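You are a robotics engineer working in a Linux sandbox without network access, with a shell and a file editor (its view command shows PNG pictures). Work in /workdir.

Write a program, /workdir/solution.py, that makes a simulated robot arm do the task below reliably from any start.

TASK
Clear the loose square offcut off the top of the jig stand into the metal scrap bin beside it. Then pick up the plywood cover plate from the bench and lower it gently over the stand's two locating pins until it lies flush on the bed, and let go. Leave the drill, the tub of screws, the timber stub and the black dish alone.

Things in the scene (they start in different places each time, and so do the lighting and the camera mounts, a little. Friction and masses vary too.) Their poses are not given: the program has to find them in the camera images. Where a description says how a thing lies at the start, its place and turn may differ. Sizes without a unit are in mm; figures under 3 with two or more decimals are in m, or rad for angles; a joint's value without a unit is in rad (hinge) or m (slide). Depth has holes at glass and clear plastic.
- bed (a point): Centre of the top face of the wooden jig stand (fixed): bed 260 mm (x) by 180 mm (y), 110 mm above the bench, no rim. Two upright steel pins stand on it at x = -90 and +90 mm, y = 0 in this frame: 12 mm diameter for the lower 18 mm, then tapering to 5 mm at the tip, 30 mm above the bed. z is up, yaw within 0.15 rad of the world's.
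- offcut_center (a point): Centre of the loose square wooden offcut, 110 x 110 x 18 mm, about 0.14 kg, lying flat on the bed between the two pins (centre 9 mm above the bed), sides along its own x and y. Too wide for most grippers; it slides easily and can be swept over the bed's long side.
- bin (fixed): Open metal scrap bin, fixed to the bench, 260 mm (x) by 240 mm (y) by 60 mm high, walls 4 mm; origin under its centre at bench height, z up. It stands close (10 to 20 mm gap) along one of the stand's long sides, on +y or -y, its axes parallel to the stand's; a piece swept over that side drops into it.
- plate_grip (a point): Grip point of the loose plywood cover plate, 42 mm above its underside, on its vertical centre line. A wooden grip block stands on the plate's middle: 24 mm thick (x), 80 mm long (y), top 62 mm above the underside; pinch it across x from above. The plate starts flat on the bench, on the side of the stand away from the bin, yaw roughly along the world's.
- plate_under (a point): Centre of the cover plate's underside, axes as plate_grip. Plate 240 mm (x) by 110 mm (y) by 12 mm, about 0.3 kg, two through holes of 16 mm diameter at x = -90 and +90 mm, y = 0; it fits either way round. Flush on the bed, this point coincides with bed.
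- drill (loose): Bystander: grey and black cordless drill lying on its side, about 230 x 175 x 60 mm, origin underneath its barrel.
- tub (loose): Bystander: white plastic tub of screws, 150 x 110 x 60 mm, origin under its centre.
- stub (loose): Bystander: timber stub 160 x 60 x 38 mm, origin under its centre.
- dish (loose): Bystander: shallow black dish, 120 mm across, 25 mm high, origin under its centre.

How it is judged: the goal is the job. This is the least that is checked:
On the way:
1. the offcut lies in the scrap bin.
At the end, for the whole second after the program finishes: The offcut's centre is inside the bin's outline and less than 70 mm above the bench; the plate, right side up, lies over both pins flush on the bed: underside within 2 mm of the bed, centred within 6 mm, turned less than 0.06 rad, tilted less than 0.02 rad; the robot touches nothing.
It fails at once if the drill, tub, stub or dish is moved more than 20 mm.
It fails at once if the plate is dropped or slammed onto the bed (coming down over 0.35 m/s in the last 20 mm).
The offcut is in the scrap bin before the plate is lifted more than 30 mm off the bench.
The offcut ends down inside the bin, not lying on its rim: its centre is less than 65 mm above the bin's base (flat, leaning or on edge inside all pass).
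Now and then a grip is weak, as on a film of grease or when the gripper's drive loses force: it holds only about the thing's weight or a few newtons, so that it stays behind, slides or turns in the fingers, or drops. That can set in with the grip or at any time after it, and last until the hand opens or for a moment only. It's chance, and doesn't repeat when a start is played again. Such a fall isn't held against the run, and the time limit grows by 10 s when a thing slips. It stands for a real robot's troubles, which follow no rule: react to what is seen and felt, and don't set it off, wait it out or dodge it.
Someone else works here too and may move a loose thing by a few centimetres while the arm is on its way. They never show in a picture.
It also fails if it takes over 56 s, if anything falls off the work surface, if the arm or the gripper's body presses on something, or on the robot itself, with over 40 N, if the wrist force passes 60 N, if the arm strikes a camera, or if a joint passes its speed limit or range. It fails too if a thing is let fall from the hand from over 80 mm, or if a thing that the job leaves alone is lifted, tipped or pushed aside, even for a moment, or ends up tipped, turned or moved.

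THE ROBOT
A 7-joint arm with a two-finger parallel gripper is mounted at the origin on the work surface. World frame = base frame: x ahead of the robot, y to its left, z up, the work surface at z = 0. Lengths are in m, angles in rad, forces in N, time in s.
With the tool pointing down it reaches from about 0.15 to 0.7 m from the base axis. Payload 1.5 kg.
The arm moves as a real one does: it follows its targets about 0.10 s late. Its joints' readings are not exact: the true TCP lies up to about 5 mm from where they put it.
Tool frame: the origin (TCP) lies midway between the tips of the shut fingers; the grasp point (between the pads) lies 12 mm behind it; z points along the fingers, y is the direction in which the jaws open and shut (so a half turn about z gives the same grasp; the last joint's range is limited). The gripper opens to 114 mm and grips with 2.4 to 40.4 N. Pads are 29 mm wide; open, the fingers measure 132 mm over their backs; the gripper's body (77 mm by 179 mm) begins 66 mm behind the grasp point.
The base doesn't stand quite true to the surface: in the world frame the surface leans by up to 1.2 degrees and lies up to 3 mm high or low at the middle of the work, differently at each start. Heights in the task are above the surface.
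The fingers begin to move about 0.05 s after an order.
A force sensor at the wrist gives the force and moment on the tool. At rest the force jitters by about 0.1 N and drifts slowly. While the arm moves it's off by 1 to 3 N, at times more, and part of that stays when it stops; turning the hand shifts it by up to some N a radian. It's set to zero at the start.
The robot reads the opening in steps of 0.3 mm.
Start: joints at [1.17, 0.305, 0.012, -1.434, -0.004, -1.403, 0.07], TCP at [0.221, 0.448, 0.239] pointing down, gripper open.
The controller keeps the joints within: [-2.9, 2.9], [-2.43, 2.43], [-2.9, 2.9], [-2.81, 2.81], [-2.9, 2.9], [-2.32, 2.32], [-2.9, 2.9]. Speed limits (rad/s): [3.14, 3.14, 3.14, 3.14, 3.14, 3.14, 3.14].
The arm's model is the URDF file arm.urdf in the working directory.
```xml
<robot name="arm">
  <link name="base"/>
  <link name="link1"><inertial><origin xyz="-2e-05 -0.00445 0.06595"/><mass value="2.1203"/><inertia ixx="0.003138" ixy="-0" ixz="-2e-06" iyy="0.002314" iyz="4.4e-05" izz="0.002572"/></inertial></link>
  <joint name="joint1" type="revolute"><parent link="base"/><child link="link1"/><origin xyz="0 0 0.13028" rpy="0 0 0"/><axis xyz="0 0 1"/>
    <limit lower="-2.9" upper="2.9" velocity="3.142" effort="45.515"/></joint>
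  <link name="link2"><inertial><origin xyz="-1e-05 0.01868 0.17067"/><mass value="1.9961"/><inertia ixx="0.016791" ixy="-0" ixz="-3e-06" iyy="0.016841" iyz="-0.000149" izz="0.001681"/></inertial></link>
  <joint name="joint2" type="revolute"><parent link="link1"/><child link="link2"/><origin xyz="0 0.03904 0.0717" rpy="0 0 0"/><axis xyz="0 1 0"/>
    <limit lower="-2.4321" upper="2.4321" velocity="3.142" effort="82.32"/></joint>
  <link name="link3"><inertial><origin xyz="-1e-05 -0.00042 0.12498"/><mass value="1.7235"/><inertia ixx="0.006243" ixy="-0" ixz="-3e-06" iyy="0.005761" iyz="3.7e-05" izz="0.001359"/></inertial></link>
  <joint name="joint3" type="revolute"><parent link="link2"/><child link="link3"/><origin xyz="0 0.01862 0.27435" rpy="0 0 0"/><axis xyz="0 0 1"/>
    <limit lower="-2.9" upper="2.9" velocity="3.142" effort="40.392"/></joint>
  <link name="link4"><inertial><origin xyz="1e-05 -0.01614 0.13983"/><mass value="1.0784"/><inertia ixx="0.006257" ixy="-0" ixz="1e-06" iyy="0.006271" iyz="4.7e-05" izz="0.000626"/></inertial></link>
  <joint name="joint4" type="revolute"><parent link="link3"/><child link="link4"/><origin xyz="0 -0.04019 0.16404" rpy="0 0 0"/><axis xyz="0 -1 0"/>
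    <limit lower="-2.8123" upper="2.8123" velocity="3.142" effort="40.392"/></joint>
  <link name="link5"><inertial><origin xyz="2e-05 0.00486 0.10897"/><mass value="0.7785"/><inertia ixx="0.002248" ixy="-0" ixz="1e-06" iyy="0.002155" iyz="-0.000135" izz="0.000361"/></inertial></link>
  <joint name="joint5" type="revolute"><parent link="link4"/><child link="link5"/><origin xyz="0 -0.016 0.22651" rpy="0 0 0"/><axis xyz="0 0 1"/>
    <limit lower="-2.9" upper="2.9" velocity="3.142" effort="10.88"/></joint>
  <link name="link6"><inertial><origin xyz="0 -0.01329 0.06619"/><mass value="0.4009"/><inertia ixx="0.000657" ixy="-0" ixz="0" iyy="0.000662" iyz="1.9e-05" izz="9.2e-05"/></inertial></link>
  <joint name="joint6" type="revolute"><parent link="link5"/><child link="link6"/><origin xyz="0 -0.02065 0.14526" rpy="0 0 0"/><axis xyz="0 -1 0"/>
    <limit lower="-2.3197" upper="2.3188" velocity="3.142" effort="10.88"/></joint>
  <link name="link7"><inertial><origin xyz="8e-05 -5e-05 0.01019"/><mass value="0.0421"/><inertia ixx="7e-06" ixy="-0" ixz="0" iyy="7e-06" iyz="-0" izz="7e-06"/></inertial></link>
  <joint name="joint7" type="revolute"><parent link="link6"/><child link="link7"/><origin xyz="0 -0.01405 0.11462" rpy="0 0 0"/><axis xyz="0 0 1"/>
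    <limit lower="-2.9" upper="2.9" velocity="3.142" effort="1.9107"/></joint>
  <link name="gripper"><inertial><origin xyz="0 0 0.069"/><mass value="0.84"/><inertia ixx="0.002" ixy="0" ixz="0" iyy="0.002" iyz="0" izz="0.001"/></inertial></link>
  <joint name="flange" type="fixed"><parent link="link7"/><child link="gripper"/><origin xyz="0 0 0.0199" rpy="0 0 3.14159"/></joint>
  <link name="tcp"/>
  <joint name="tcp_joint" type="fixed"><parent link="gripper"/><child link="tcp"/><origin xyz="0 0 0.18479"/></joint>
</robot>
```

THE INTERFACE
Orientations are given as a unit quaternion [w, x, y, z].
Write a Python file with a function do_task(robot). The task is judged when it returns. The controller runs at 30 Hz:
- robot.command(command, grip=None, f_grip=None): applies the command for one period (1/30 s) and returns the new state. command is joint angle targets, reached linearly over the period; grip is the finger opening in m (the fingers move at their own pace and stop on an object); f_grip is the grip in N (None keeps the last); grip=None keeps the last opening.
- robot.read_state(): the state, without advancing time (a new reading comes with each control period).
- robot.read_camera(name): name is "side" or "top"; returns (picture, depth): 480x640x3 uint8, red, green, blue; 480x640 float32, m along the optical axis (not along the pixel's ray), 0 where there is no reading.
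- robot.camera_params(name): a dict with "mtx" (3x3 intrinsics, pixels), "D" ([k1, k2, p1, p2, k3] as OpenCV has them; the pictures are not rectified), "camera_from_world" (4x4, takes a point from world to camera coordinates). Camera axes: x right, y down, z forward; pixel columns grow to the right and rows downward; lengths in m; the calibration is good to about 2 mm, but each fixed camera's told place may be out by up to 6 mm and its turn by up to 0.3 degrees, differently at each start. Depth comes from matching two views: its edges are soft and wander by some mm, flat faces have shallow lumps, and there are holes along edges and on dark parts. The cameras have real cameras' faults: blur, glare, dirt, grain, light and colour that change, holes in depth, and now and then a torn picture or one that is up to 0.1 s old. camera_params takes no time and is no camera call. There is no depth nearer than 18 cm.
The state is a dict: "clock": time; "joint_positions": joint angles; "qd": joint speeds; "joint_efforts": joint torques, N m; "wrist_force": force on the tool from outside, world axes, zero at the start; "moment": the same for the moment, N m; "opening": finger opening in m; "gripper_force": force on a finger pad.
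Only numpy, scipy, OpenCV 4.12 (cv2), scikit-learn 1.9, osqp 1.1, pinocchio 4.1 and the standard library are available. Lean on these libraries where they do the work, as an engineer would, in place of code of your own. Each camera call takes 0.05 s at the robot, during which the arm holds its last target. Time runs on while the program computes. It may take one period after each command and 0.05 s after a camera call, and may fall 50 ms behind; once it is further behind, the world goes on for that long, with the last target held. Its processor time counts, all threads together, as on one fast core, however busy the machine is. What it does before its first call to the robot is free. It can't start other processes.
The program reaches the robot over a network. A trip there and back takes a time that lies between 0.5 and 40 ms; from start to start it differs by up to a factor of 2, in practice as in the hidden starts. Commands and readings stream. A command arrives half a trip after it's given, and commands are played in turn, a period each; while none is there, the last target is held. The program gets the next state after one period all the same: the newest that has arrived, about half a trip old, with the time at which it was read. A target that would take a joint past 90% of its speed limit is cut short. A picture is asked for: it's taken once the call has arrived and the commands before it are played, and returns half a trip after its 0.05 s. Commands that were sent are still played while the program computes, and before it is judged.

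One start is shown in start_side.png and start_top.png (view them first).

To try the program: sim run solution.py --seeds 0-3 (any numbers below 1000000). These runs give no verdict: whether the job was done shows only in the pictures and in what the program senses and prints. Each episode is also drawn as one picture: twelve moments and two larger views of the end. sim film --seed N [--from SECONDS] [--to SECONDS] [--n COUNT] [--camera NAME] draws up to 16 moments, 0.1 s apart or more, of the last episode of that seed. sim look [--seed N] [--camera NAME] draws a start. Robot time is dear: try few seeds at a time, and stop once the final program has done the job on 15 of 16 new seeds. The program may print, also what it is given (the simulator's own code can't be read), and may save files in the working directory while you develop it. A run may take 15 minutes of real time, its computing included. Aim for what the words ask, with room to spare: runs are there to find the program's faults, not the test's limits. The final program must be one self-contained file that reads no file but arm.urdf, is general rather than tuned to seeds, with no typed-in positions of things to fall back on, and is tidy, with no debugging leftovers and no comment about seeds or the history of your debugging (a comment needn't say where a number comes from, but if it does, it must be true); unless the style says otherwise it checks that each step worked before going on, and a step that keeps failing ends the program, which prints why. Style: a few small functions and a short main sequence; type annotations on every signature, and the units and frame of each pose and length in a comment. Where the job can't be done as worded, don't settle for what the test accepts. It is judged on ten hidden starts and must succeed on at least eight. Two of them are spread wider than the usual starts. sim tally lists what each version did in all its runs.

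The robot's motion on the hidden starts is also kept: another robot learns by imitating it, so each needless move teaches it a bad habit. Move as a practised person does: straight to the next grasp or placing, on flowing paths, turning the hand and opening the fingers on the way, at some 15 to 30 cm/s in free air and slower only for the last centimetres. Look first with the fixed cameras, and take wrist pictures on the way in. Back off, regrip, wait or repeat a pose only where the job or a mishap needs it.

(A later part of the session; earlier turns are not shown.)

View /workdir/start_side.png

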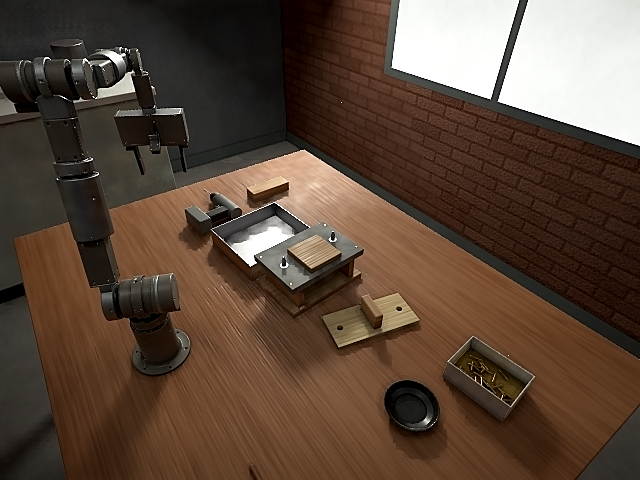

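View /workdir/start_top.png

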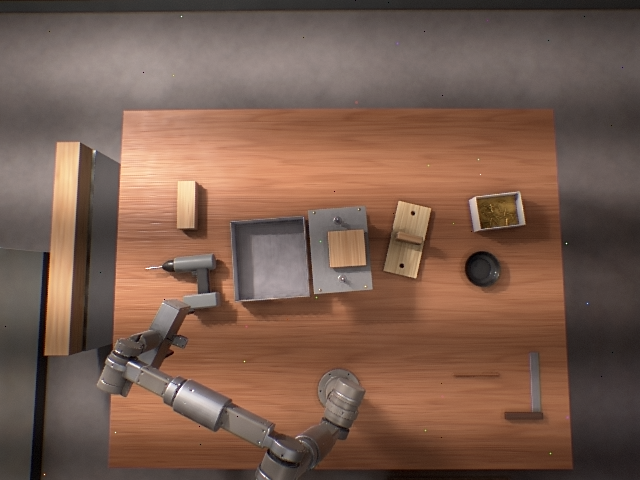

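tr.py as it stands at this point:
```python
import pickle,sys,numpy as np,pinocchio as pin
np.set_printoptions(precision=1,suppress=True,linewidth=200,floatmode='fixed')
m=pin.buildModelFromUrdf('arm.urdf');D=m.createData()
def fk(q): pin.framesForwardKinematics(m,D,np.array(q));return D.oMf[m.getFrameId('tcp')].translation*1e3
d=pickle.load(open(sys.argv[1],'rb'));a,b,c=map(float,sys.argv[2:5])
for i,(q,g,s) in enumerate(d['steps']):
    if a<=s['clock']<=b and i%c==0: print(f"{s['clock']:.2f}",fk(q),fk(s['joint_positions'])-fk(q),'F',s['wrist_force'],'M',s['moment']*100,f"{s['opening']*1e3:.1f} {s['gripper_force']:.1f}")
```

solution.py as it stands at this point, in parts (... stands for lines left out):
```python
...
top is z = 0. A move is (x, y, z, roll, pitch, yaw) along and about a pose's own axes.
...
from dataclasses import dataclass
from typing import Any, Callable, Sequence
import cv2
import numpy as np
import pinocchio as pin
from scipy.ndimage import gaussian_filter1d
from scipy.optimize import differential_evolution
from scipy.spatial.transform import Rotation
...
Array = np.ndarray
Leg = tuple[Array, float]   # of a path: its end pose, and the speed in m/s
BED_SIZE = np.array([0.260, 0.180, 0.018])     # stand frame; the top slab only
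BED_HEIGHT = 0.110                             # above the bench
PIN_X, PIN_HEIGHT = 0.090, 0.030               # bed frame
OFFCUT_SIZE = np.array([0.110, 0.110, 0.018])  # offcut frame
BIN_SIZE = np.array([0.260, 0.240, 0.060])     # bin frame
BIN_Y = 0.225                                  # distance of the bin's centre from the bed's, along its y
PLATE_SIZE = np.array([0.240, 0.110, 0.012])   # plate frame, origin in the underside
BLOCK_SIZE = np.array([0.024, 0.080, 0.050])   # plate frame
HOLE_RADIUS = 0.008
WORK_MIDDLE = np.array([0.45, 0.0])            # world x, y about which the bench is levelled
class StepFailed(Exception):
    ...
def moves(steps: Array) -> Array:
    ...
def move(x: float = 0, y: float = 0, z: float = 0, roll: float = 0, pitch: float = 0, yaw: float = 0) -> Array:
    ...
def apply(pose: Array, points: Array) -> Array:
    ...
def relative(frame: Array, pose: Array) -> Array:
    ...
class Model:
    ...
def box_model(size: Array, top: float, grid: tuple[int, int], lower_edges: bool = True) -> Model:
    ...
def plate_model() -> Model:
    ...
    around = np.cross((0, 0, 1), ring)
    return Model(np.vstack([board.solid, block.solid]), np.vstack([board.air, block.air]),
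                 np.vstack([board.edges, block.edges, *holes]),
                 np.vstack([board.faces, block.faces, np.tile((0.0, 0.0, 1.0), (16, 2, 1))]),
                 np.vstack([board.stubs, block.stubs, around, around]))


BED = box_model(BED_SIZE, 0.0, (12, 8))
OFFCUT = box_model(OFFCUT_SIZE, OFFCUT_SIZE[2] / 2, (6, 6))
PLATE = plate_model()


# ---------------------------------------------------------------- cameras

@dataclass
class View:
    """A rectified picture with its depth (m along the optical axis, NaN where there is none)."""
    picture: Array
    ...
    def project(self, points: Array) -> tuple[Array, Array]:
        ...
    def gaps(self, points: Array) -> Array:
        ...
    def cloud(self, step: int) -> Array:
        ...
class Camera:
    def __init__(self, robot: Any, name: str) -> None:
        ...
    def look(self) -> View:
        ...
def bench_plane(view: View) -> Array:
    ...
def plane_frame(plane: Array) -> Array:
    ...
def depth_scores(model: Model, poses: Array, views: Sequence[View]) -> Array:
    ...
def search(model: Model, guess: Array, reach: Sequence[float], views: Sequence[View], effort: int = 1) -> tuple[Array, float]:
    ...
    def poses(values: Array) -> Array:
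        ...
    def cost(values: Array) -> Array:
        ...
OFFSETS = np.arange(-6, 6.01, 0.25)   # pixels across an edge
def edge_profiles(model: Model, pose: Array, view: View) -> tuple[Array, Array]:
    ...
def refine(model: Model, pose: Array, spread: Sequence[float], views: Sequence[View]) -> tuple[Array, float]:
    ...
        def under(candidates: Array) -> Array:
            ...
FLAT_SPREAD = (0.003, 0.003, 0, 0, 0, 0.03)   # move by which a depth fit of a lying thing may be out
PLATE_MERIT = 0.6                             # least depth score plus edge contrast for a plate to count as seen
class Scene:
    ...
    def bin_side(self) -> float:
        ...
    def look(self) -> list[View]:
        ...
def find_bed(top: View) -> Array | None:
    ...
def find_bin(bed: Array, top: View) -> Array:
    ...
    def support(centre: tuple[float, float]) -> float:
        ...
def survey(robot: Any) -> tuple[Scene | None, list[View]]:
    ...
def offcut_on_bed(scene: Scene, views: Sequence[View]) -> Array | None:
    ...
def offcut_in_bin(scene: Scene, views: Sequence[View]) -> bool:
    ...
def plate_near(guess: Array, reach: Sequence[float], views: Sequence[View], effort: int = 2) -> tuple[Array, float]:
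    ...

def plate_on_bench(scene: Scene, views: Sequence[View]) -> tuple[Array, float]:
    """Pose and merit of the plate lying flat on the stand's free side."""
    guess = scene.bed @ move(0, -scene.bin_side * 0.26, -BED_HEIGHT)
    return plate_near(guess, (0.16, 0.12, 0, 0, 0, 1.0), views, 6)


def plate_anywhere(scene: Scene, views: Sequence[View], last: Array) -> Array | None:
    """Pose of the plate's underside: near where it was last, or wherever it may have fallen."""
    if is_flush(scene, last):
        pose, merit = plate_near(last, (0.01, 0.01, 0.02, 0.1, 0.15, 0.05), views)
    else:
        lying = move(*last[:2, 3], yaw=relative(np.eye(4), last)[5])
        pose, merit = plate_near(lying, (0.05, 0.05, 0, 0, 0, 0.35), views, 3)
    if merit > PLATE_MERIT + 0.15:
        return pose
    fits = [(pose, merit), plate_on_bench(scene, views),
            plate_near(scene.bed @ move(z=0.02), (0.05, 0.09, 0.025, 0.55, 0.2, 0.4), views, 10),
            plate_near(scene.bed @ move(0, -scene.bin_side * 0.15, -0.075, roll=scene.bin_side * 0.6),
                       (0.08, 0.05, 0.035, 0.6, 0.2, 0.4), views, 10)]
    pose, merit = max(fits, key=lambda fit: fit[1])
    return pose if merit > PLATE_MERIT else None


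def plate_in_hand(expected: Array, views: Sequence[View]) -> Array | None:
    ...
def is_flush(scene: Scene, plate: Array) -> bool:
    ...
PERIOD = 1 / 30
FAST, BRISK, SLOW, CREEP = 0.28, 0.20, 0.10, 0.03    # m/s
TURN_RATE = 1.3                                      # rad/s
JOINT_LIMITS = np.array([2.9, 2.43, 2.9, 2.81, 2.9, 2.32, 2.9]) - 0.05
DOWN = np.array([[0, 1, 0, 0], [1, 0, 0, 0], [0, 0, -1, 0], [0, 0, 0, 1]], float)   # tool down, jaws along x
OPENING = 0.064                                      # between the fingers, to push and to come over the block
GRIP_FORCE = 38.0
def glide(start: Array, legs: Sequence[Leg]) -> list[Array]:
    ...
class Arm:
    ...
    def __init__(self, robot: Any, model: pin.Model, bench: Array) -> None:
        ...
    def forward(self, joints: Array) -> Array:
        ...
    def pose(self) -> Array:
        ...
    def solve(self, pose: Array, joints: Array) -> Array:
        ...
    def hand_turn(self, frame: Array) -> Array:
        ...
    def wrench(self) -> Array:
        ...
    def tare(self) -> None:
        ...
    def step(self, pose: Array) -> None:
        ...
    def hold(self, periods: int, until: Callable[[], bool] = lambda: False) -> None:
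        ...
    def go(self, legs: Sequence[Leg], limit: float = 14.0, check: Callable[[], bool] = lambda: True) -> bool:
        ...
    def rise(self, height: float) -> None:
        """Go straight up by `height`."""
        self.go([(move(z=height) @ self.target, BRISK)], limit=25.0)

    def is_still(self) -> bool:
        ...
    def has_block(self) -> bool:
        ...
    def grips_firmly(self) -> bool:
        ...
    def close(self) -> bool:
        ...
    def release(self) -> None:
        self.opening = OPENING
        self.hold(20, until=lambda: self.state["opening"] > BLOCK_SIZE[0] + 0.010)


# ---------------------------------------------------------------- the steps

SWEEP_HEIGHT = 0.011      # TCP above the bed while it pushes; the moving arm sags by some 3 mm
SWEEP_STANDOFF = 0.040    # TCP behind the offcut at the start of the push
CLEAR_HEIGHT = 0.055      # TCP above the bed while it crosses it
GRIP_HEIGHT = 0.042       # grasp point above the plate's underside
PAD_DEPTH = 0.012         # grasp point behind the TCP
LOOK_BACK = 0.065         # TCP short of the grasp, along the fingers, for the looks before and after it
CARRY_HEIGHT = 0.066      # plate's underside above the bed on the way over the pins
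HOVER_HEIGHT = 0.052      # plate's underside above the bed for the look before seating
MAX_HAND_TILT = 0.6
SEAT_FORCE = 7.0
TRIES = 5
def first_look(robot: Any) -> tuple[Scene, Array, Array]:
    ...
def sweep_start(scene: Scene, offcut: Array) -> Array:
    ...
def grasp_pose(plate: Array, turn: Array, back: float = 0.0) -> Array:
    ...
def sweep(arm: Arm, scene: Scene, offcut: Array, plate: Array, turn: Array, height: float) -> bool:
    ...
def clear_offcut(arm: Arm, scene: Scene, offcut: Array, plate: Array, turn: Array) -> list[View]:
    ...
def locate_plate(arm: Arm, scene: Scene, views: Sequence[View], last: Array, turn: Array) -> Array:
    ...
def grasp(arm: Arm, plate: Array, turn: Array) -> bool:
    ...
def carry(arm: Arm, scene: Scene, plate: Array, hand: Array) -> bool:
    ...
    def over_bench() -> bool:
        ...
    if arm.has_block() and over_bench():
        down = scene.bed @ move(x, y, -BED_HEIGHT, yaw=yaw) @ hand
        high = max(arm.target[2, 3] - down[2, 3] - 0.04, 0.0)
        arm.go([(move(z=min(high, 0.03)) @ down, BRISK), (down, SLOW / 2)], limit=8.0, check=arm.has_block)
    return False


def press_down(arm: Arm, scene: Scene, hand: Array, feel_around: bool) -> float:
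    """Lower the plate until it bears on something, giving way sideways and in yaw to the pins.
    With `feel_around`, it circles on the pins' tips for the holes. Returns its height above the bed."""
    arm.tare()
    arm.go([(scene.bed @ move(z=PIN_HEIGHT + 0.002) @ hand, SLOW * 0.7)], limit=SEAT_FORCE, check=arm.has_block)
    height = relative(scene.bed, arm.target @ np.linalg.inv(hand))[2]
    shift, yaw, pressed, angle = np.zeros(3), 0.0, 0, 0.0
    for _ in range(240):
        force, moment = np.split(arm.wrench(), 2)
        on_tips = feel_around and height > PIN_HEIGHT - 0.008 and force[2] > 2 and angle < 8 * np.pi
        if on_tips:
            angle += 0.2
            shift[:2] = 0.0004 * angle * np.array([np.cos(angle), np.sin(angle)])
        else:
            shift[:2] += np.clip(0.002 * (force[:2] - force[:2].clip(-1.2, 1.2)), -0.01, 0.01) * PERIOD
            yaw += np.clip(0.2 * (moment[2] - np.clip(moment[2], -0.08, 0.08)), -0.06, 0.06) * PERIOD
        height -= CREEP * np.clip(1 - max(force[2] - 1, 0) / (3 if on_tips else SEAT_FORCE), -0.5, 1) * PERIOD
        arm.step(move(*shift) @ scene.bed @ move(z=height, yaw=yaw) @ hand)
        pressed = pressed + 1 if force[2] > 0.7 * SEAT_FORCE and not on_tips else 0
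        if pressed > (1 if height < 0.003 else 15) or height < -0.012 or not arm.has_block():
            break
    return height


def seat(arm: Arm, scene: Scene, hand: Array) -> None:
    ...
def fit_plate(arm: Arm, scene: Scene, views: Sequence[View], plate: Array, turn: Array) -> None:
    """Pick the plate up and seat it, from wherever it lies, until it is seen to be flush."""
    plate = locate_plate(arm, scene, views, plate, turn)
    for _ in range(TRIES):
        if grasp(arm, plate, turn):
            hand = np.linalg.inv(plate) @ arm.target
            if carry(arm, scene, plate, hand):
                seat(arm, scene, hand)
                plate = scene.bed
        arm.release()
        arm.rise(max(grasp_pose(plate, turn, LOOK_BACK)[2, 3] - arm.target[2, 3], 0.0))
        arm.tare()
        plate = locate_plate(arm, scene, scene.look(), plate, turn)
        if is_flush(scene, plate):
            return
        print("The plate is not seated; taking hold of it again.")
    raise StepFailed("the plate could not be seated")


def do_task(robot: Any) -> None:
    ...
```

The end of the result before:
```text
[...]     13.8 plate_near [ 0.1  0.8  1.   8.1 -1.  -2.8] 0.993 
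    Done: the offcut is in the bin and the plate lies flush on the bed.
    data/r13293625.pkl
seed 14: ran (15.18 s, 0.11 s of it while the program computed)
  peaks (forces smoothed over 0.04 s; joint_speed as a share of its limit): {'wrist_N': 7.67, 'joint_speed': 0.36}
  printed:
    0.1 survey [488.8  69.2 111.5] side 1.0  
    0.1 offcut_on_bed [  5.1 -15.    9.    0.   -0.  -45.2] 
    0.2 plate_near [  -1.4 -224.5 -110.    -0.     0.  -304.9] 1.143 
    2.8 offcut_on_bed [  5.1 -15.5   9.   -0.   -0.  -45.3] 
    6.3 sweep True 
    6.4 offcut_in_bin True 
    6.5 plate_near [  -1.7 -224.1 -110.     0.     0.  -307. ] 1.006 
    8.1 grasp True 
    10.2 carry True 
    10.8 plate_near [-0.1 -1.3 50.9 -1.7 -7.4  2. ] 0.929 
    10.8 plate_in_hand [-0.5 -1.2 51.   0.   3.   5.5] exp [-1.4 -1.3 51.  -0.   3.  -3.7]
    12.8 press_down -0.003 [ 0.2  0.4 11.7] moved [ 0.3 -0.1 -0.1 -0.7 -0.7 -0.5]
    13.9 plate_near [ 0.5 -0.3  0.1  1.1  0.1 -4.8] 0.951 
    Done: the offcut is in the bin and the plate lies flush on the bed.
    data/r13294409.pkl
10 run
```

```bash
cd /workdir; cat > inject.py <<'E'
import pinocchio as pin
mode=json.load(open('mode.json')); print('INJECT',mode)
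_m=pin.buildModelFromUrdf('arm.urdf');_d=_m.createData();S={'n':0}
def hook(q,grip,f):
    if 'bed' not in G: return grip,f
    pin.framesForwardKinematics(_m,_d,np.array(q)); p=sol.relative(G['bed'],_d.oMf[_m.getFrameId('tcp')].homogeneous)
    if S['n']==0 and grip==0 and p[2]>mode.get('z',-.06) and abs(p[1])<mode.get('y',1): S['n']=1; print('inject at',p[:3])
    if S['n']>0:
        S['n']+=1
        if 'weak' in mode:
            if grip>0: S['n']=-1
            return grip,mode['weak']
        if S['n']<mode['drop']: return .028,f
        S['n']=-1
    return grip,f
if 'drop' in mode or 'weak' in mode: G['hook']=hook
if 'bias' in mode:
    _f=sol.plate_in_hand
    def pih(e,v):
        o=_f(e,v); return None if o is None else o@sol.move(*mode['bias'])
    sol.plate_in_hand=pih
if 'stale' in mode:
    _g=sol.first_look
    def fl(r):
        s,o,p=_g(r); return s,sol.move(0,.03)@o,p@sol.move(*mode['stale'])
    sol.first_look=fl
if 'h' in mode: sol.SWEEP_HEIGHT=mode['h']
E
r(){ echo "$2" > mode.json; sim run dev.py --seeds $1 | grep -v -E 'drawn|offcut_on_bed None|survey|^1 run'; }
r 1 '{"bias":[0.006,0.005],"stale":[0.03,-0.03,0,0,0,0.2],"h":0.022}'
r 5 '{"weak":10,"z":-0.02,"h":0.001,"stale":[-0.035,0.03,0,0,0,-0.2]}'
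r 2 '{"drop":8,"y":0.02}'
```

```text
seed 1: ran (30.68 s, 0.12 s of it while the program computed)
  peaks (forces smoothed over 0.04 s; joint_speed as a share of its limit): {'wrist_N': 7.7, 'joint_speed': 0.32}
  printed:
    INJECT {'bias': [0.006, 0.005], 'stale': [0.03, -0.03, 0, 0, 0, 0.2], 'h': 0.022}
    0.1 offcut_on_bed [-9.3 14.2  9.   0.  -0.  46.6] 
    0.2 plate_near [  -5.8  223.  -110.    -0.     0.    23.3] 1.117 
    2.3 offcut_on_bed [-9.2 14.2  9.   0.  -0.  47.2] 
    5.7 sweep True 
    5.8 offcut_on_bed [-9.3 14.2  9.   0.  -0.  46. ] 
    7.5 offcut_on_bed [-9.2 14.4  9.   0.  -0.  49.4] 
    10.8 sweep True 
    10.9 offcut_on_bed [-9.3 14.2  9.   0.  -0.  45.9] 
    12.6 offcut_on_bed [-9.2 14.4  9.   0.  -0.  50.3] 
    15.9 sweep True 
    16.1 offcut_in_bin True 
    16.1 plate_near [  -7.5  223.7 -110.     0.     0.    17.4] 0.777 
    18.0 grasp True 
    20.1 carry True 
    20.6 plate_near [-0.5  1.  51.7  2.6 -2.4  7.4] 0.973 
    20.6 plate_in_hand [-0.9  0.9 51.8  0.5  3.   9.4] exp [-0.8  1.4 51.8  0.5  3.   3. ]
    22.0 press_down 0.029 [-0.6  0.1  9. ] moved [ 0.1 -0.4 30.4 -0.6 -1.7 -1.9]
    22.2 plate_near [-6.  -5.1 30.2  5.5 -1.  -4.4] 1.004 
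    22.2 plate_in_hand [-6.1 -5.3 30.4 -0.6 -1.7 -5.5] exp [ 0.1 -0.4 30.4 -0.6 -1.7 -1.9]
    23.2 plate_near [-7.2 -4.5 51.3  7.8 -1.  -3.2] 0.992 
    23.2 plate_in_hand [-7.6 -4.8 51.4  0.5  5.3 -1.8] exp [-1.8  0.2 51.4  0.5  5.3 -1. ]
    28.2 press_down -0.003 [ 1.5  0.4 10.8] moved [ 4.2  5.4  0.4  0.8  4.2 -0.4]
    29.4 plate_near [-1.5  1.1  0.4 20.3 -2.9 -1.1] 0.943 
    Done: the offcut is in the bin and the plate lies flush on the bed.
    data/r13344712.pkl
seed 5: ran (20.12 s, 0.12 s of it while the program computed)
  peaks (forces smoothed over 0.04 s; joint_speed as a share of its limit): {'wrist_N': 10.05, 'joint_speed': 0.33}
  printed:
    INJECT {'weak': 10, 'z': -0.02, 'h': 0.001, 'stale': [-0.035, 0.03, 0, 0, 0, -0.2]}
    0.1 offcut_on_bed [  9.8  19.7   9.    0.   -0.  -46. ] 
    0.2 plate_near [ -26.6 -220.  -110.     0.     0.  -187.1] 1.158 
    3.1 offcut_on_bed [  9.8  19.3   9.    0.   -0.  -47.4] 
    6.6 sweep True 
    6.7 offcut_in_bin True 
    6.8 plate_near [ -27.1 -219.4 -110.    -0.     0.  -186.1] 1.057 
    8.6 grasp True 
    inject at [-0.  -0.2 -0. ]
    10.3 carry False 
    11.4 plate_near [ -27.7 -219.9 -110.    -0.     0.  -186.3] 1.037 
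    The plate is not seated; taking hold of it again.
    13.0 grasp True 
    15.2 carry True 
    15.7 plate_near [-1.6 -0.9 51.5 -2.  -2.2 -0.8] 0.848 
    15.7 plate_in_hand [-1.8 -1.  51.8 -0.2  1.2  0.3] exp [-0.8 -0.3 51.8 -0.2  1.2 -1.1]
    17.7 press_down -0.004 [-1.5  0.9 12.2] moved [-0.  -0.1  0.  -0.9 -0.4 -0.5]
    18.8 plate_near [ 0.6  0.2  0.3  9.  -0.2 -2.9] 0.922 
    Done: the offcut is in the bin and the plate lies flush on the bed.
    data/r13363899.pkl
seed 2: ran (14.67 s, 0.15 s of it while the program computed)
  peaks (forces smoothed over 0.04 s; joint_speed as a share of its limit): {'wrist_N': 14.03, 'joint_speed': 0.29}
  printed:
    INJECT {'drop': 8, 'y': 0.02}
    0.1 offcut_on_bed [  4.9  -3.7   9.   -0.   -0.  188.1] 
    0.2 plate_near [   6.8  226.3 -110.    -0.    -0.  -247.6] 1.124 
    2.4 offcut_on_bed [  4.9  -3.6   9.   -0.   -0.  187.2] 
    5.8 sweep True 
    6.0 offcut_in_bin True 
    6.0 plate_near [   4.5  227.1 -110.     0.    -0.  -245. ] 0.968 
    7.6 grasp True 
    inject at [-0.   0.   0.1]
    9.7 carry True 
    10.3 plate_near [-5.8 26.8 43.4 35.   5.8 -5.5] 0.220 
    10.3 plate_near [   4.5   19.5   22.2 -382.     1.     3.1] 0.884 
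    10.3 plate_in_hand [   4.5   19.5   22.2 -382.     1.     3.1] exp [ 0.5  2.2 52.9  3.1 -2.8 -0.4]
    12.3 press_down -0.007 [-2.4 -4.8  9.6] moved [ 0.3 -2.4  0.   7.8 -1.3 -0.6]
    13.4 plate_near [ 1.6 -1.4 -1.1 -0.4  1.5 -2.1] 0.889 
    Done: the offcut is in the bin and the plate lies flush on the bed.
    data/r13379342.pkl
```

```bash
cd /workdir; python tr.py data/r13294409.pkl 3.4 4.8 5|cut -c1-75;  python tr.py data/r13293625.pkl 3.3 4.6 5 | cut -c1-75
r(){ echo "$2" > mode.json; sim run dev.py --seeds $1 | grep -v -E 'offcut|survey|^1 run|sweep'; }
r 3 '{"drop":25,"z":0.02}'
r 6 '{"drop":25,"y":0.165,"z":0.0}'
r 7 '{"drop":25,"y":0.11}'
r 8 '{"drop":25,"y":0.06}'
```

```text
3.50 [503.5 -29.2 123.4] [ 0.6 -9.8  5.5] F [ 1.2 -1.1 -0.4] M [-5.6  1.2  
3.67 [499.5   0.0 121.3] [  2.1 -19.5  -0.7] F [-0.8  0.6 -0.6] M [-1.8  0.
3.83 [495.0  33.0 121.0] [  4.2 -20.9  -2.9] F [ 1.5 -0.5 -0.9] M [-10.4  -
4.00 [490.4  66.1 120.7] [  3.9 -20.7  -3.0] F [0.6 0.3 0.2] M [-10.8  -0.8
4.17 [485.9  99.1 120.4] [  3.0 -20.7  -3.1] F [-1.6 -0.8 -0.6] M [-9.2 -0.
4.33 [481.4 131.9 120.3] [  1.5 -20.9  -3.0] F [ 0.9  0.3 -0.8] M [-5.9 -1.
4.50 [478.3 153.1 126.4] [-1.2 -9.8 -7.2] F [-0.1  1.1  0.4] M [ 0.8  0.7 -
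4.67 [479.0 144.3 147.1] [ -2.3  10.3 -17.0] F [ 0.2  0.6 -1.9] M [ 7.6  4.
3.35 [538.3  27.1 122.2] [0.5 9.9 6.1] F [-0.4  1.1 -1.0] M [6.3 2.4 0.1] 6
3.52 [536.3  -2.4 120.1] [ 1.3 21.2  0.7] F [-1.1  2.6 -1.2] M [6.5 2.7 1.5
3.68 [534.0 -35.6 120.0] [ 2.1 22.6 -1.5] F [-0.4  0.3 -0.7] M [8.4 1.4 1.3
3.85 [531.8 -68.9 119.8] [ 1.9 22.1 -1.6] F [-0.8  0.8 -1.9] M [8.5 1.1 1.0
4.02 [ 529.5 -102.1  119.6] [-0.0 22.2 -1.8] F [-0.4 -0.2 -0.8] M [11.4  1.
4.18 [ 527.3 -135.1  119.6] [-1.0 22.2 -2.0] F [ 0.5  1.0 -1.6] M [6.7 0.8 
4.35 [ 526.0 -155.3  126.5] [-2.8  9.6 -7.8] F [-0.5  0.5 -1.6] M [2.1 1.5 
4.52 [ 527.0 -145.1  147.6] [ -4.6 -14.5 -18.0] F [-0.2 -2.1 -1.3] M [-9.6 
seed 3: ran (18.84 s, 0.06 s of it while the program computed)
  peaks (forces smoothed over 0.04 s; joint_speed as a share of its limit): {'wrist_N': 14.09, 'joint_speed': 0.32}
  printed:
    INJECT {'drop': 25, 'z': 0.02}
    0.2 plate_near [ -15.5  223.8 -110.    -0.    -0.    11.5] 1.156 
    6.1 plate_near [ -15.7  223.7 -110.    -0.    -0.    11.5] 1.097 
    7.7 grasp True 
    inject at [-0.   0.2  0. ]
    9.2 carry False 
    10.3 plate_near [ -36.2  223.1 -110.     0.    -0.   -67.5] 1.086 
    The plate is not seated; taking hold of it again.
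    12.0 grasp True 
    14.1 carry True 
    14.4 plate_near [ 0.9  0.7 52.4 -8.7 -2.   5.2] 1.068 
    14.4 plate_in_hand [ 0.9  1.  52.4  1.  -2.9  6.1] exp [ 0.9  0.5 52.4  1.  -2.9  1.2]
    16.4 press_down -0.005 [-0.7 -0.   9.6] moved [ 0.1 -0.3 -1.3  0.4 -0.7 -2.3]
    17.5 plate_near [ 1.5 -0.1 -1.3  0.7  4.7 -2.3] 0.980 
    data/r13405046.pkl
seed 3 drawn, picture: /workdir/pics/film_33_3.png
seed 6: ran (20.69 s, 0.32 s of it while the program computed)
  peaks (forces smoothed over 0.04 s; joint_speed as a share of its limit): {'wrist_N': 9.93, 'joint_speed': 0.4}
  printed:
    INJECT {'drop': 25, 'y': 0.165, 'z': 0.0}
    0.2 plate_near [  11.4 -228.8 -110.    -0.    -0.   241.7] 1.125 
    6.3 plate_near [  11.1 -226.7 -110.    -0.     0.   243.2] 1.000 
    7.9 grasp True 
    inject at [ 0.  -0.2  0.1]
    9.9 carry False 
    10.9 plate_near [   8.  -167.4 -110.     0.    -0.   -44.3] 0.332 
    10.9 plate_near [   8.5 -152.4 -110.    -0.     0.   -43.1] 1.038 
    11.0 plate_near [  -9.3   35.2   -6.3 -247.  -105.4  -25.6] 0.275 
    11.1 plate_near [   8.2 -152.9 -109.3   -8.     0.7  -42.7] 1.044 
    The plate is not seated; taking hold of it again.
    13.8 grasp True 
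    15.8 carry True 
    16.3 plate_near [-1.4 -0.2 49.9  8.8  2.1  5.2] 1.003 
    16.3 plate_in_hand [-2.5 -1.4 51.8 -0.8  2.5  5.3] exp [-0.9 -0.5 51.8 -0.9  2.5 -0.7]
    18.3 press_down -0.003 [-0.2  1.1 12. ] moved [ 0.2 -0.1  0.8 -1.1 -0.9 -1.1]
    19.4 plate_near [ 1.1  0.5 -0.8 -4.3  1.5 -4.9] 0.975 
    data/r13420201.pkl
seed 6 drawn, picture: /workdir/pics/film_34_6.png
seed 7: ran (15.62 s, 1.19 s of it while the program computed)
  peaks (forces smoothed over 0.04 s; joint_speed as a share of its limit): {'wrist_N': 3.79, 'joint_speed': 0.28}
  printed:
    INJECT {'drop': 25, 'y': 0.11}
    0.2 plate_near [  -7.7  227.7 -110.    -0.    -0.  -154.7] 1.163 
    6.0 plate_near [  -8.3  228.2 -110.     0.    -0.  -153.5] 1.044 
    7.6 grasp True 
    inject at [-0.   0.1  0.1]
    9.8 carry True 
    10.3 plate_near [  -5.    18.9   62.1 -171.5  -89.9   14. ] -0.025 
    10.4 plate_near [  -0.1   33.9   53.9 -479.5   18.6   -1.6] 0.149 
    10.4 plate_in_hand None exp [-0.2  1.1 51.3  0.1  1.8  3.1]
    11.5 plate_near [ -5.9 -12.1  -2.7  28.4 -96.5  -0.2] 0.181 
    11.5 plate_near [  19.2  133.6 -110.    -0.     0.   847.5] 0.161 
    11.6 plate_near [ -11.5   31.5    5.  -245.3  -36.4  -35.2] 0.396 
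    11.7 plate_near [   5.9  144.  -116.6 -148.5   28.6   10.8] 0.410 
    11.9 plate_near [ -6.2 -11.6  -2.7  -7.9 -97.1  -9.6] 0.185 
    11.9 plate_near [   9.   126.5 -110.     0.     0.   596.8] 0.160 
    12.0 plate_near [  -9.5   29.7    3.3 -177.3  -81.5  -60.8] 0.259 
    12.1 plate_near [   5.4  146.3 -113.9 -105.1   19.   -18.1] 0.349 
    13.6 plate_near [  7.1   4.5 -10.7   9.  -22.6  10.7] 0.160 
    13.6 plate_near [   5.2  146.8 -110.    -0.     0.   -17.3] 0.275 
    13.7 plate_near [  3.   28.2 -11.9 -72.  -75.3 312.1] 0.023 
    13.8 plate_near [   5.4  144.8 -113.3 -107.2   19.4  -12. ] 0.405 
    13.9 plate_near [  7.    4.1 -10.2   2.  -18.7  14.5] 0.161 
    14.0 plate_near [   5.9  148.8 -110.    -0.     0.   -13.7] 0.285 
    14.1 plate_near [  25.5   33.5   -1.3 -157.9  -12.5   -5.2] 0.091 
    14.2 plate_near [   3.3  121.7  -92.1 -357.     2.   -43.6] 0.299 
    Stopped: the plate is not to be seen right side up.
    data/r13434683.pkl
seed 7 drawn, picture: /workdir/pics/film_35_7.png
seed 8: ran (16.25 s, 1.3 s of it while the program computed)
  peaks (forces smoothed over 0.04 s; joint_speed as a share of its limit): {'wrist_N': 3.89, 'joint_speed': 0.28}
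  printed:
    INJECT {'drop': 25, 'y': 0.06}
    0.2 plate_near [ -23.6 -225.4 -110.    -0.    -0.  -168.2] 1.101 
    6.6 plate_near [ -24.  -225.7 -110.    -0.    -0.  -172.1] 0.987 
    8.2 grasp True 
    inject at [-0.  -0.1  0.1]
    10.4 carry True 
    10.9 plate_near [ -0.8  15.9  53.2  50.4 -18.1  37.2] -0.060 
    11.0 plate_near [  -2.2   36.8   58.2 -394.5  -38.8   -6.5] 0.157 
    11.0 plate_in_hand None exp [ 0.1 -0.4 52.1 -0.1 -0.1 -1. ]
    12.0 plate_near [  5.4   9.6 -18.9 -89.2 -96.4 -72.1] 0.150 
    12.1 plate_near [   9.6 -210.4 -110.    -0.    -0.    79.9] -0.046 
    12.2 plate_near [  -7.5   39.3   -4.1 -235.2  -48.2  -59.7] 0.242 
    12.3 plate_near [  -4.3 -180.7 -115.1 1237.7 -214.8   39.2] 0.259 
    12.4 plate_near [ -2.2  -3.6  -7.1  -1.8 -52.6 -35.8] 0.204 
    12.5 plate_near [   0.4 -209.8 -110.    -0.     0.   105. ] -0.064 
    12.6 plate_near [  15.2   39.4   -1.7 -257.4  -78.2  -51.5] 0.210 
    12.7 plate_near [  -2.2 -177.5 -134.4  535.   -27.6 -147.3] 0.187 
    14.2 plate_near [  1.2   0.9  -9.5   8.6 -48.2 -16.9] 0.089 
    14.2 plate_near [   4.9 -195.9 -110.    -0.     0.   170.2] -0.056 
    14.3 plate_near [ -12.5   33.6   -2.  -166.6  -49.   -17.1] -0.087 
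    14.4 plate_near [   4.2 -181.1 -125.1 1260.6   81.5   34.6] 0.316 
    14.6 plate_near [-17.   -2.9  -5.2  77.4  25.2  76.5] 0.043 
    14.6 plate_near [  -1.5 -213.9 -110.    -0.     0.    44.1] -0.055 
    14.7 plate_near [ -14.3   33.4   -0.8 -177.   -49.3  -16.9] -0.082 
    14.8 plate_near [   2.7 -177.9 -128.1 1312.7   24.4   15.7] 0.368 
    Stopped: the plate is not to be seen right side up.
    data/r13449335.pkl
seed 8 drawn, picture: /workdir/pics/film_36_8.png
```

View /workdir/pics/film_35_7.png

View /workdir/pics/film_36_8.png

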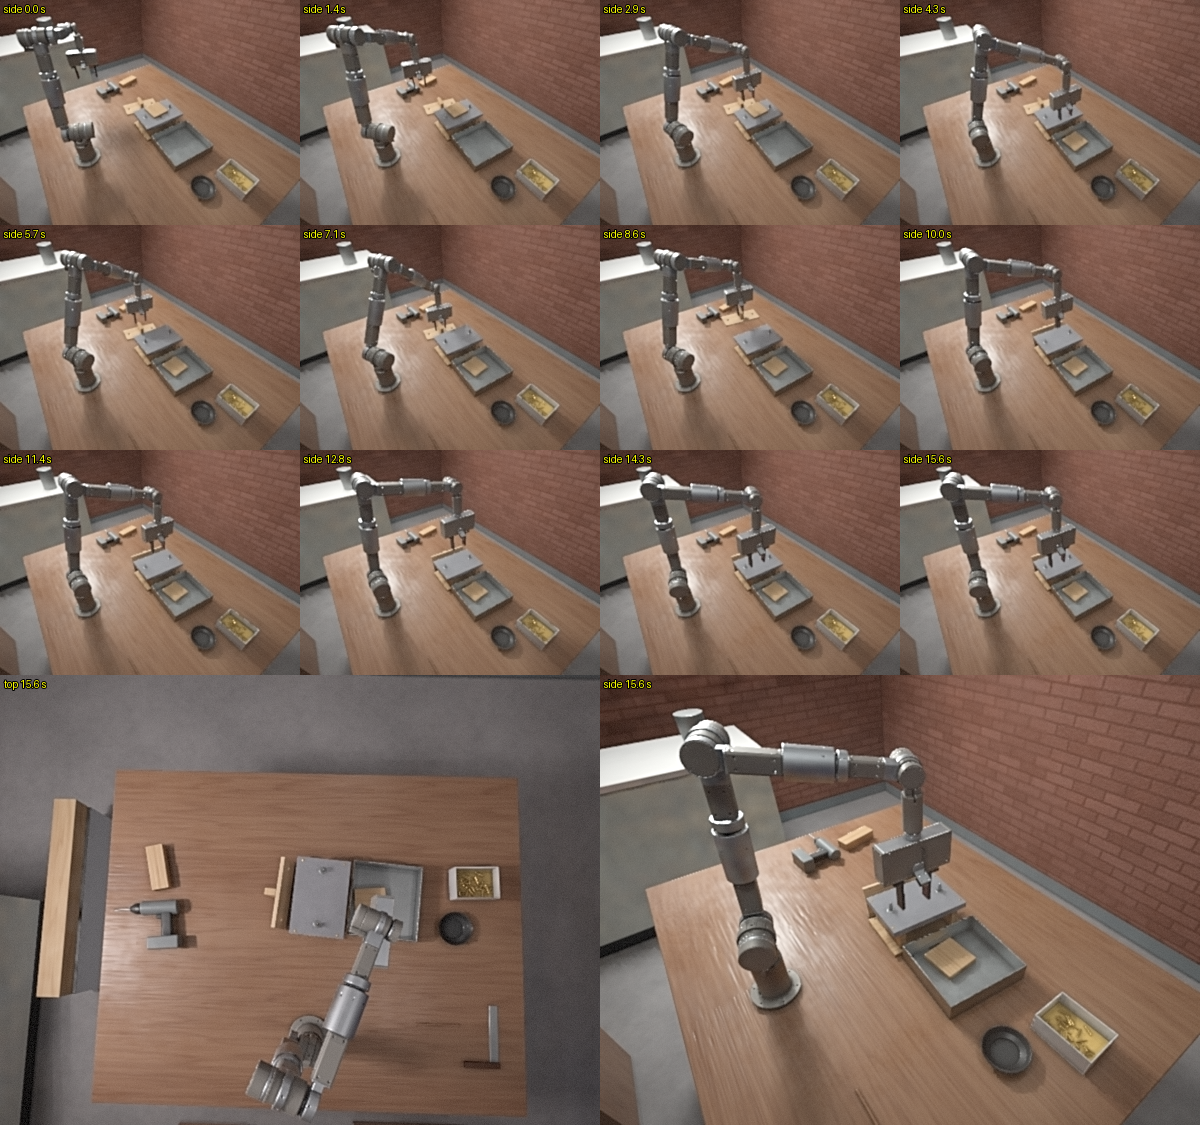

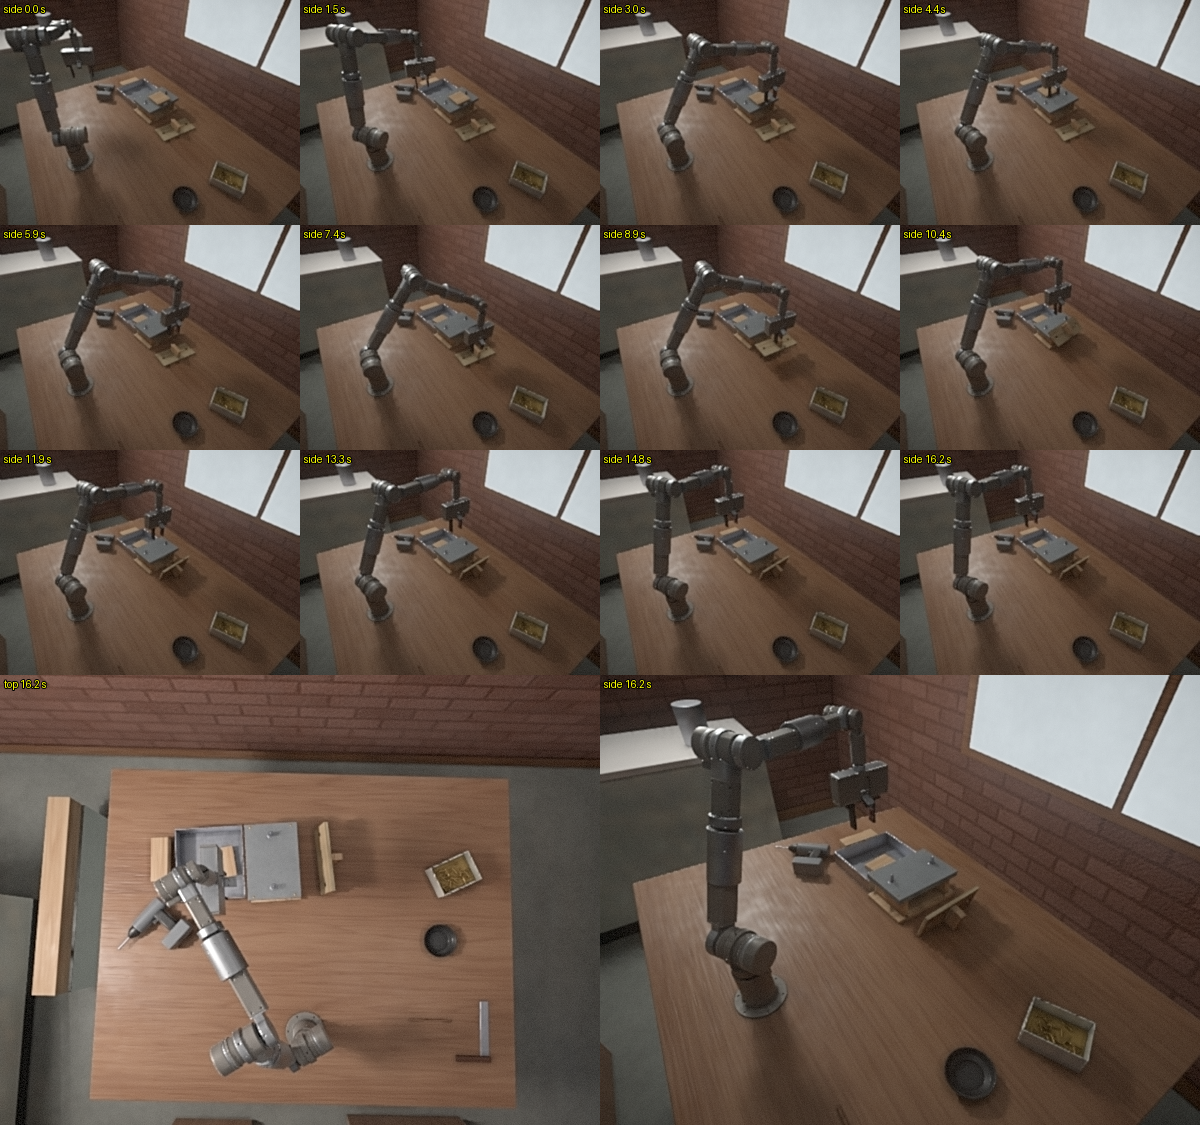

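```bash
cd /workdir; python - <<'E'
s=open('solution.py').read()
s=s.replace('''BED = box_model(''','''def tipped_model(plate: Model) -> Model:
    """The plate resting on a long edge and its block, in the frame on the bench that TIPPED refers to."""
    board = [(x, y, z) for x in np.linspace(-0.11, 0.11, 8) for y, z in ((0.055, 0.006), (0.03, 0.0))]
    block = [(x, 0.04, z) for x in (-0.005, 0.005) for z in (0.03, 0.038, 0.046, 0.054)]
    air = [(x, 0.04, z) for x in (-0.024, 0.024) for z in (0.03, 0.04, 0.05)] + [(0, 0.04, 0.074)]
    air += [(x, 0.055, 0.006) for x in (-0.13, 0.13)]
    turn = TIPPED[:3, :3].T
    return Model(apply(TIPPED, np.array(board + block)), apply(TIPPED, np.array(air)),
                 apply(TIPPED, plate.edges), plate.faces @ turn, plate.stubs @ turn)


TIPPED = move(z=0.056, roll=1.86)   # pose of a tipped plate's underside in a frame on the bench below it
BED = box_model(''')
s=s.replace("PLATE = plate_model()\n","PLATE = plate_model()\nTIPPED_PLATE = tipped_model(PLATE)\n")
s=s.replace('''def plate_anywhere''','''def plate_tipped(scene: Scene, views: Sequence[View]) -> tuple[Array, float]:
    """Pose and merit of the plate as it lands when it falls off the stand: on its side, block outward."""
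    flip = move(yaw=0 if scene.bin_side > 0 else np.pi)
    guess = scene.bed @ move(0, -scene.bin_side * 0.19, -BED_HEIGHT) @ flip
    pose, score = search(TIPPED_PLATE, guess, (0.08, 0.09, 0, 0, 0, 0.5), views, 8)
    pose, contrast = refine(TIPPED_PLATE, pose, FLAT_SPREAD, views)
    return pose @ TIPPED @ flip, min(score, 0.3) + contrast


def plate_anywhere''')
s=s.replace("plate_on_bench(scene, views),\n","plate_on_bench(scene, views), plate_tipped(scene, views),\n")
s=s.replace('''def press_down''','''def lay_flat(arm: Arm, scene: Scene, plate: Array, hand: Array) -> None:
    """Turn a tipped plate as far upright as the hand can lean, and stand it on the bench to settle flat."""
    roll = relative(scene.bed, plate)[3]
    roll -= np.clip(roll, -2 * MAX_HAND_TILT, 2 * MAX_HAND_TILT)
    edge_down = PLATE_SIZE[1] / 2 * abs(np.sin(roll)) - BED_HEIGHT
    down = scene.bed @ move(0, -scene.bin_side * 0.225, edge_down, roll=roll) @ hand
    arm.go([(move(z=0.04) @ arm.target, SLOW), (move(z=0.03) @ down, SLOW), (down, SLOW / 2)], limit=10.0, check=arm.has_block)


def press_down''')
s=s.replace('''            if carry(arm, scene, plate, hand):
''','''            if abs(relative(scene.bed, plate)[3]) > 1.5 * MAX_HAND_TILT:
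                lay_flat(arm, scene, plate, hand)
            elif carry(arm, scene, plate, hand):
''')
s=s.replace('''        arm.rise(max(grasp_pose(plate, turn, LOOK_BACK)[2, 3] - arm.target[2, 3], 0.0))
''','''        arm.rise(min(LOOK_BACK, plate[2, 3] + GRIP_HEIGHT + LOOK_BACK - arm.target[2, 3]))
''')
s=s.replace('''        """Go straight up by `height`."""
        self.go([(move(z=height) @ self.target, BRISK)], limit=25.0)''','''        """Go straight up by `height`, if that is positive."""
        self.go([(move(z=max(height, 0.0)) @ self.target, BRISK)], limit=25.0)''')
s=s.replace("the plate is not to be seen right side up","the plate is not to be seen, or lies upside down")
s=s.replace("SWEEP_HEIGHT = 0.011      # TCP above the bed while it pushes; the moving arm sags by some 3 mm","SWEEP_HEIGHT = 0.010      # TCP above the bed while it pushes; the moving arm sags by 2 to 3 mm")
open('solution.py','w').write(s)
E
cat > t6.py <<'E'
import pickle,sys,numpy as np,solution as S
np.set_printoptions(precision=0,suppress=True,linewidth=200)
class R:
    def __init__(s,f): s.d=pickle.load(open(f,'rb')); s.k=0
    def camera_params(s,n): return s.d[n+'_p']
    def read_camera(s,n): s.k+=1; assert s.d['pics'][s.k-1][0]==n; return s.d['pics'][s.k-1][2]
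if __name__=='__main__':
 for f in sys.argv[1:]:
  r=R(f); sc,v=S.survey(r)
  while r.k<len(r.d['pics']):
    p,m=S.plate_tipped(sc,sc.look()); print(f,r.k,S.relative(sc.bed,p)*1e3,round(m,2))
E
python t6.py data/r13434683.pkl data/r13449335.pkl data/r13420201.pkl
```

```text
data/r13434683.pkl 4 [   57.   222.   -54. -1860.     0.   454.] 0.01
data/r13434683.pkl 6 [   -6.   254.   -54. -1860.    -0.   -91.] 0.08
data/r13434683.pkl 8 [    3.   120.   -54. -1860.    -0.   -27.] 0.67
data/r13434683.pkl 10 [    3.   120.   -54. -1860.    -0.   -28.] 0.71
data/r13434683.pkl 12 [    3.   120.   -54. -1860.    -0.   -28.] 0.72
data/r13434683.pkl 14 [    3.   120.   -54. -1860.    -0.   -27.] 0.75
data/r13434683.pkl 16 [    3.   120.   -54. -1860.    -0.   -29.] 0.74
data/r13434683.pkl 18 [    4.   120.   -54. -1860.    -0.   -29.] 0.65
data/r13449335.pkl 4 [ -16. -111.  -54. 1860.    0. -333.] -0.08
data/r13449335.pkl 6 [  30. -166.  -54. 1860.    0.  318.] 0.13
data/r13449335.pkl 8 [   4. -175.  -54. 1860.    0.   42.] 0.87
data/r13449335.pkl 10 [   4. -175.  -54. 1860.    0.   41.] 0.86
data/r13449335.pkl 12 [   4. -175.  -54. 1860.    0.   42.] 0.87
data/r13449335.pkl 14 [   4. -175.  -54. 1860.    0.   41.] 0.86
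data/r13449335.pkl 16 [   4. -175.  -54. 1860.    0.   42.] 0.87
data/r13449335.pkl 18 [   4. -175.  -54. 1860.    0.   42.] 0.82
data/r13420201.pkl 4 [   5.  -94.  -54. 1860.    0.  504.] -0.11
data/r13420201.pkl 6 [  42. -171.  -54. 1860.   -0.  366.] 0.09
data/r13420201.pkl 8 [  -7.  -95.  -54. 1860.   -0.  429.] -0.4
data/r13420201.pkl 10 [  -1.  -95.  -54. 1860.    0.  492.] -0.43
data/r13420201.pkl 12 [  16.  -95.  -54. 1860.    0.  385.] -0.41
```

```bash
cd /workdir; r(){ echo "$2" > mode.json; sim run dev.py --seeds $1 | grep -v -E 'offcut_|survey|^1 run|sweep|plate_near.* (-|0\.[0-4])[0-9.]* $'; }
r 7 '{"drop":25,"y":0.11}'
r 8 '{"drop":25,"y":0.06}'
r 9 '{"drop":25,"y":0.025}'
r 10 '{"drop":25,"y":0.006}'
```

```text
seed 7: ran (27.83 s, 0.72 s of it while the program computed)
  peaks (forces smoothed over 0.04 s; joint_speed as a share of its limit): {'wrist_N': 12.16, 'joint_speed': 0.57}
  printed:
    INJECT {'drop': 25, 'y': 0.11}
    0.2 plate_near [  -7.7  227.7 -110.    -0.    -0.  -154.7] 1.163 
    6.0 plate_near [  -8.2  228.2 -110.     0.    -0.  -154.5] 1.024 
    7.6 grasp True 
    inject at [-0.   0.1  0.1]
    9.8 carry True 
    10.4 plate_in_hand None exp [-0.2  1.1 51.3  0.1  1.8  3.1]
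    11.8 plate_near [    2.    122.    -80.4 -1128.1   -71.7  -168.8] 0.619 
    The plate is not seated; taking hold of it again.
    14.7 grasp True 
    18.4 plate_near [  -4.2  226.8 -110.     0.    -0.     5.1] 1.049 
    The plate is not seated; taking hold of it again.
    20.7 grasp True 
    22.9 carry True 
    23.4 plate_near [-1.6  0.8 53.5  3.3 -4.6  6.7] 1.052 
    23.4 plate_in_hand [-1.   1.3 52.2  0.2 -0.1  8.3] exp [-0.1  1.1 52.2  0.2 -0.1  3.6]
    25.4 press_down -0.005 [-1.5  0.3 13.3] moved [ 0.1 -0.1 -1.4 -0.1 -0.2 -0.9]
    26.5 plate_near [ 0.3 -0.4 -0.   5.  -2.4  0.3] 0.945 
    Done: the offcut is in the bin and the plate lies flush on the bed.
    data/r13535128.pkl
seed 7 drawn, picture: /workdir/pics/film_37_7.png
seed 8: ran (28.19 s, 0.76 s of it while the program computed)
  peaks (forces smoothed over 0.04 s; joint_speed as a share of its limit): {'wrist_N': 10.34, 'joint_speed': 0.38}
  printed:
    INJECT {'drop': 25, 'y': 0.06}
    0.2 plate_near [ -23.6 -225.4 -110.    -0.    -0.  -168.2] 1.101 
    6.5 plate_near [ -23.9 -225.7 -110.    -0.     0.  -170.5] 0.974 
    8.2 grasp True 
    inject at [-0.  -0.1  0.1]
    10.3 carry True 
    10.9 plate_in_hand None exp [ 0.1 -0.4 52.1 -0.1 -0.1 -1. ]
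    The plate is not seated; taking hold of it again.
    15.5 grasp True 
    19.0 plate_near [   2.2 -225.5 -110.    -0.     0.    73. ] 0.560 
    19.0 plate_near [   2.  -231.4 -110.    -0.    -0.     8.6] 1.008 
    The plate is not seated; taking hold of it again.
    21.3 grasp True 
    23.5 carry True 
    23.8 plate_near [ 0.8  0.3 52.9 -0.8 -9.6 -4.5] 1.019 
    23.8 plate_in_hand [ 0.6  0.4 52.8 -0.5 -1.1 -0.9] exp [ 0.3 -0.7 52.8 -0.5 -1.1 -0.7]
    25.8 press_down -0.004 [-1.3  0.5 11.8] moved [ 0.  -0.2 -0.5 -0.9 -0.9 -1.2]
    26.9 plate_near [ 1.  -0.5 -0.  -6.8 -4.1 -2.1] 0.984 
    Done: the offcut is in the bin and the plate lies flush on the bed.
    data/r13556065.pkl
seed 8 drawn, picture: /workdir/pics/film_38_8.png
seed 9: ran (24.17 s, 0.55 s of it while the program computed)
  peaks (forces smoothed over 0.04 s; joint_speed as a share of its limit): {'wrist_N': 9.83, 'joint_speed': 0.32}
  printed:
    INJECT {'drop': 25, 'y': 0.025}
    0.2 plate_near [ -28.6 -226.3 -110.    -0.     0.  -304. ] 1.138 
    6.6 plate_near [ -28.2 -225.5 -110.    -0.     0.  -302. ] 1.007 
    8.2 grasp True 
    8.9 carry False 
    10.0 plate_near [ -29.1 -225.6 -110.    -0.     0.  -303.5] 1.011 
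    The plate is not seated; taking hold of it again.
    11.6 grasp True 
    inject at [ 0.  -0.   0.1]
    13.8 carry True 
    14.4 plate_in_hand None exp [-1.1 -1.9 53.2 -0.6 -1.7 -4.4]
    14.6 plate_in_hand None exp [-1.  -0.2 51.9  0.1  0.8 -0.9]
    16.0 plate_near [  2.  -76.4  -0.4  -4.    0.5  10.2] 1.038 
    The plate is not seated; taking hold of it again.
    18.0 grasp True 
    19.5 carry True 
    19.7 plate_near [ 1.1  1.1 51.6  7.2 -3.1  3.7] 1.064 
    19.7 plate_in_hand [ 0.8  0.8 52.   0.5  0.4  4.2] exp [ 0.3  1.4 52.   0.5  0.4  5.3]
    21.8 press_down -0.004 [-1.4  0.9 13.2] moved [ 0.  -0.4 -0.6 -3.6  0.2 -1.5]
    22.9 plate_near [ 0.5  0.2  0.   4.4 -0.9 -0.4] 0.986 
    Done: the offcut is in the bin and the plate lies flush on the bed.
    data/r13576723.pkl
seed 9 drawn, picture: /workdir/pics/film_39_9.png
seed 10: ran (13.5 s, 0.28 s of it while the program computed)
  peaks (forces smoothed over 0.04 s; joint_speed as a share of its limit): {'wrist_N': 5.7, 'joint_speed': 0.25}
  printed:
    INJECT {'drop': 25, 'y': 0.006}
    0.2 plate_near [   1.   221.5 -110.    -0.    -0.  -114.1] 1.138 
    6.2 plate_near [   0.4  221.8 -110.     0.    -0.  -114. ] 1.043 
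    7.9 grasp True 
    inject at [0.  0.  0.1]
    10.0 carry True 
    10.6 plate_in_hand None exp [-0.3  1.7 52.2 -0.2 -0.2  3.7]
    10.9 plate_in_hand None exp [-0.1  0.2 52.  -0.  -0.   0.7]
    11.1 press_down 0.049 [-0.2  0.2  0.5] moved [ 0.1 -0.1 51.3  0.  -0.2 -0.1]
    12.2 plate_near [-0.2 -1.2  0.1  5.4 -5.6  6. ] 1.042 
    Done: the offcut is in the bin and the plate lies flush on the bed.
    data/r13588774.pkl
seed 10 drawn, picture: /workdir/pics/film_40_10.png
```

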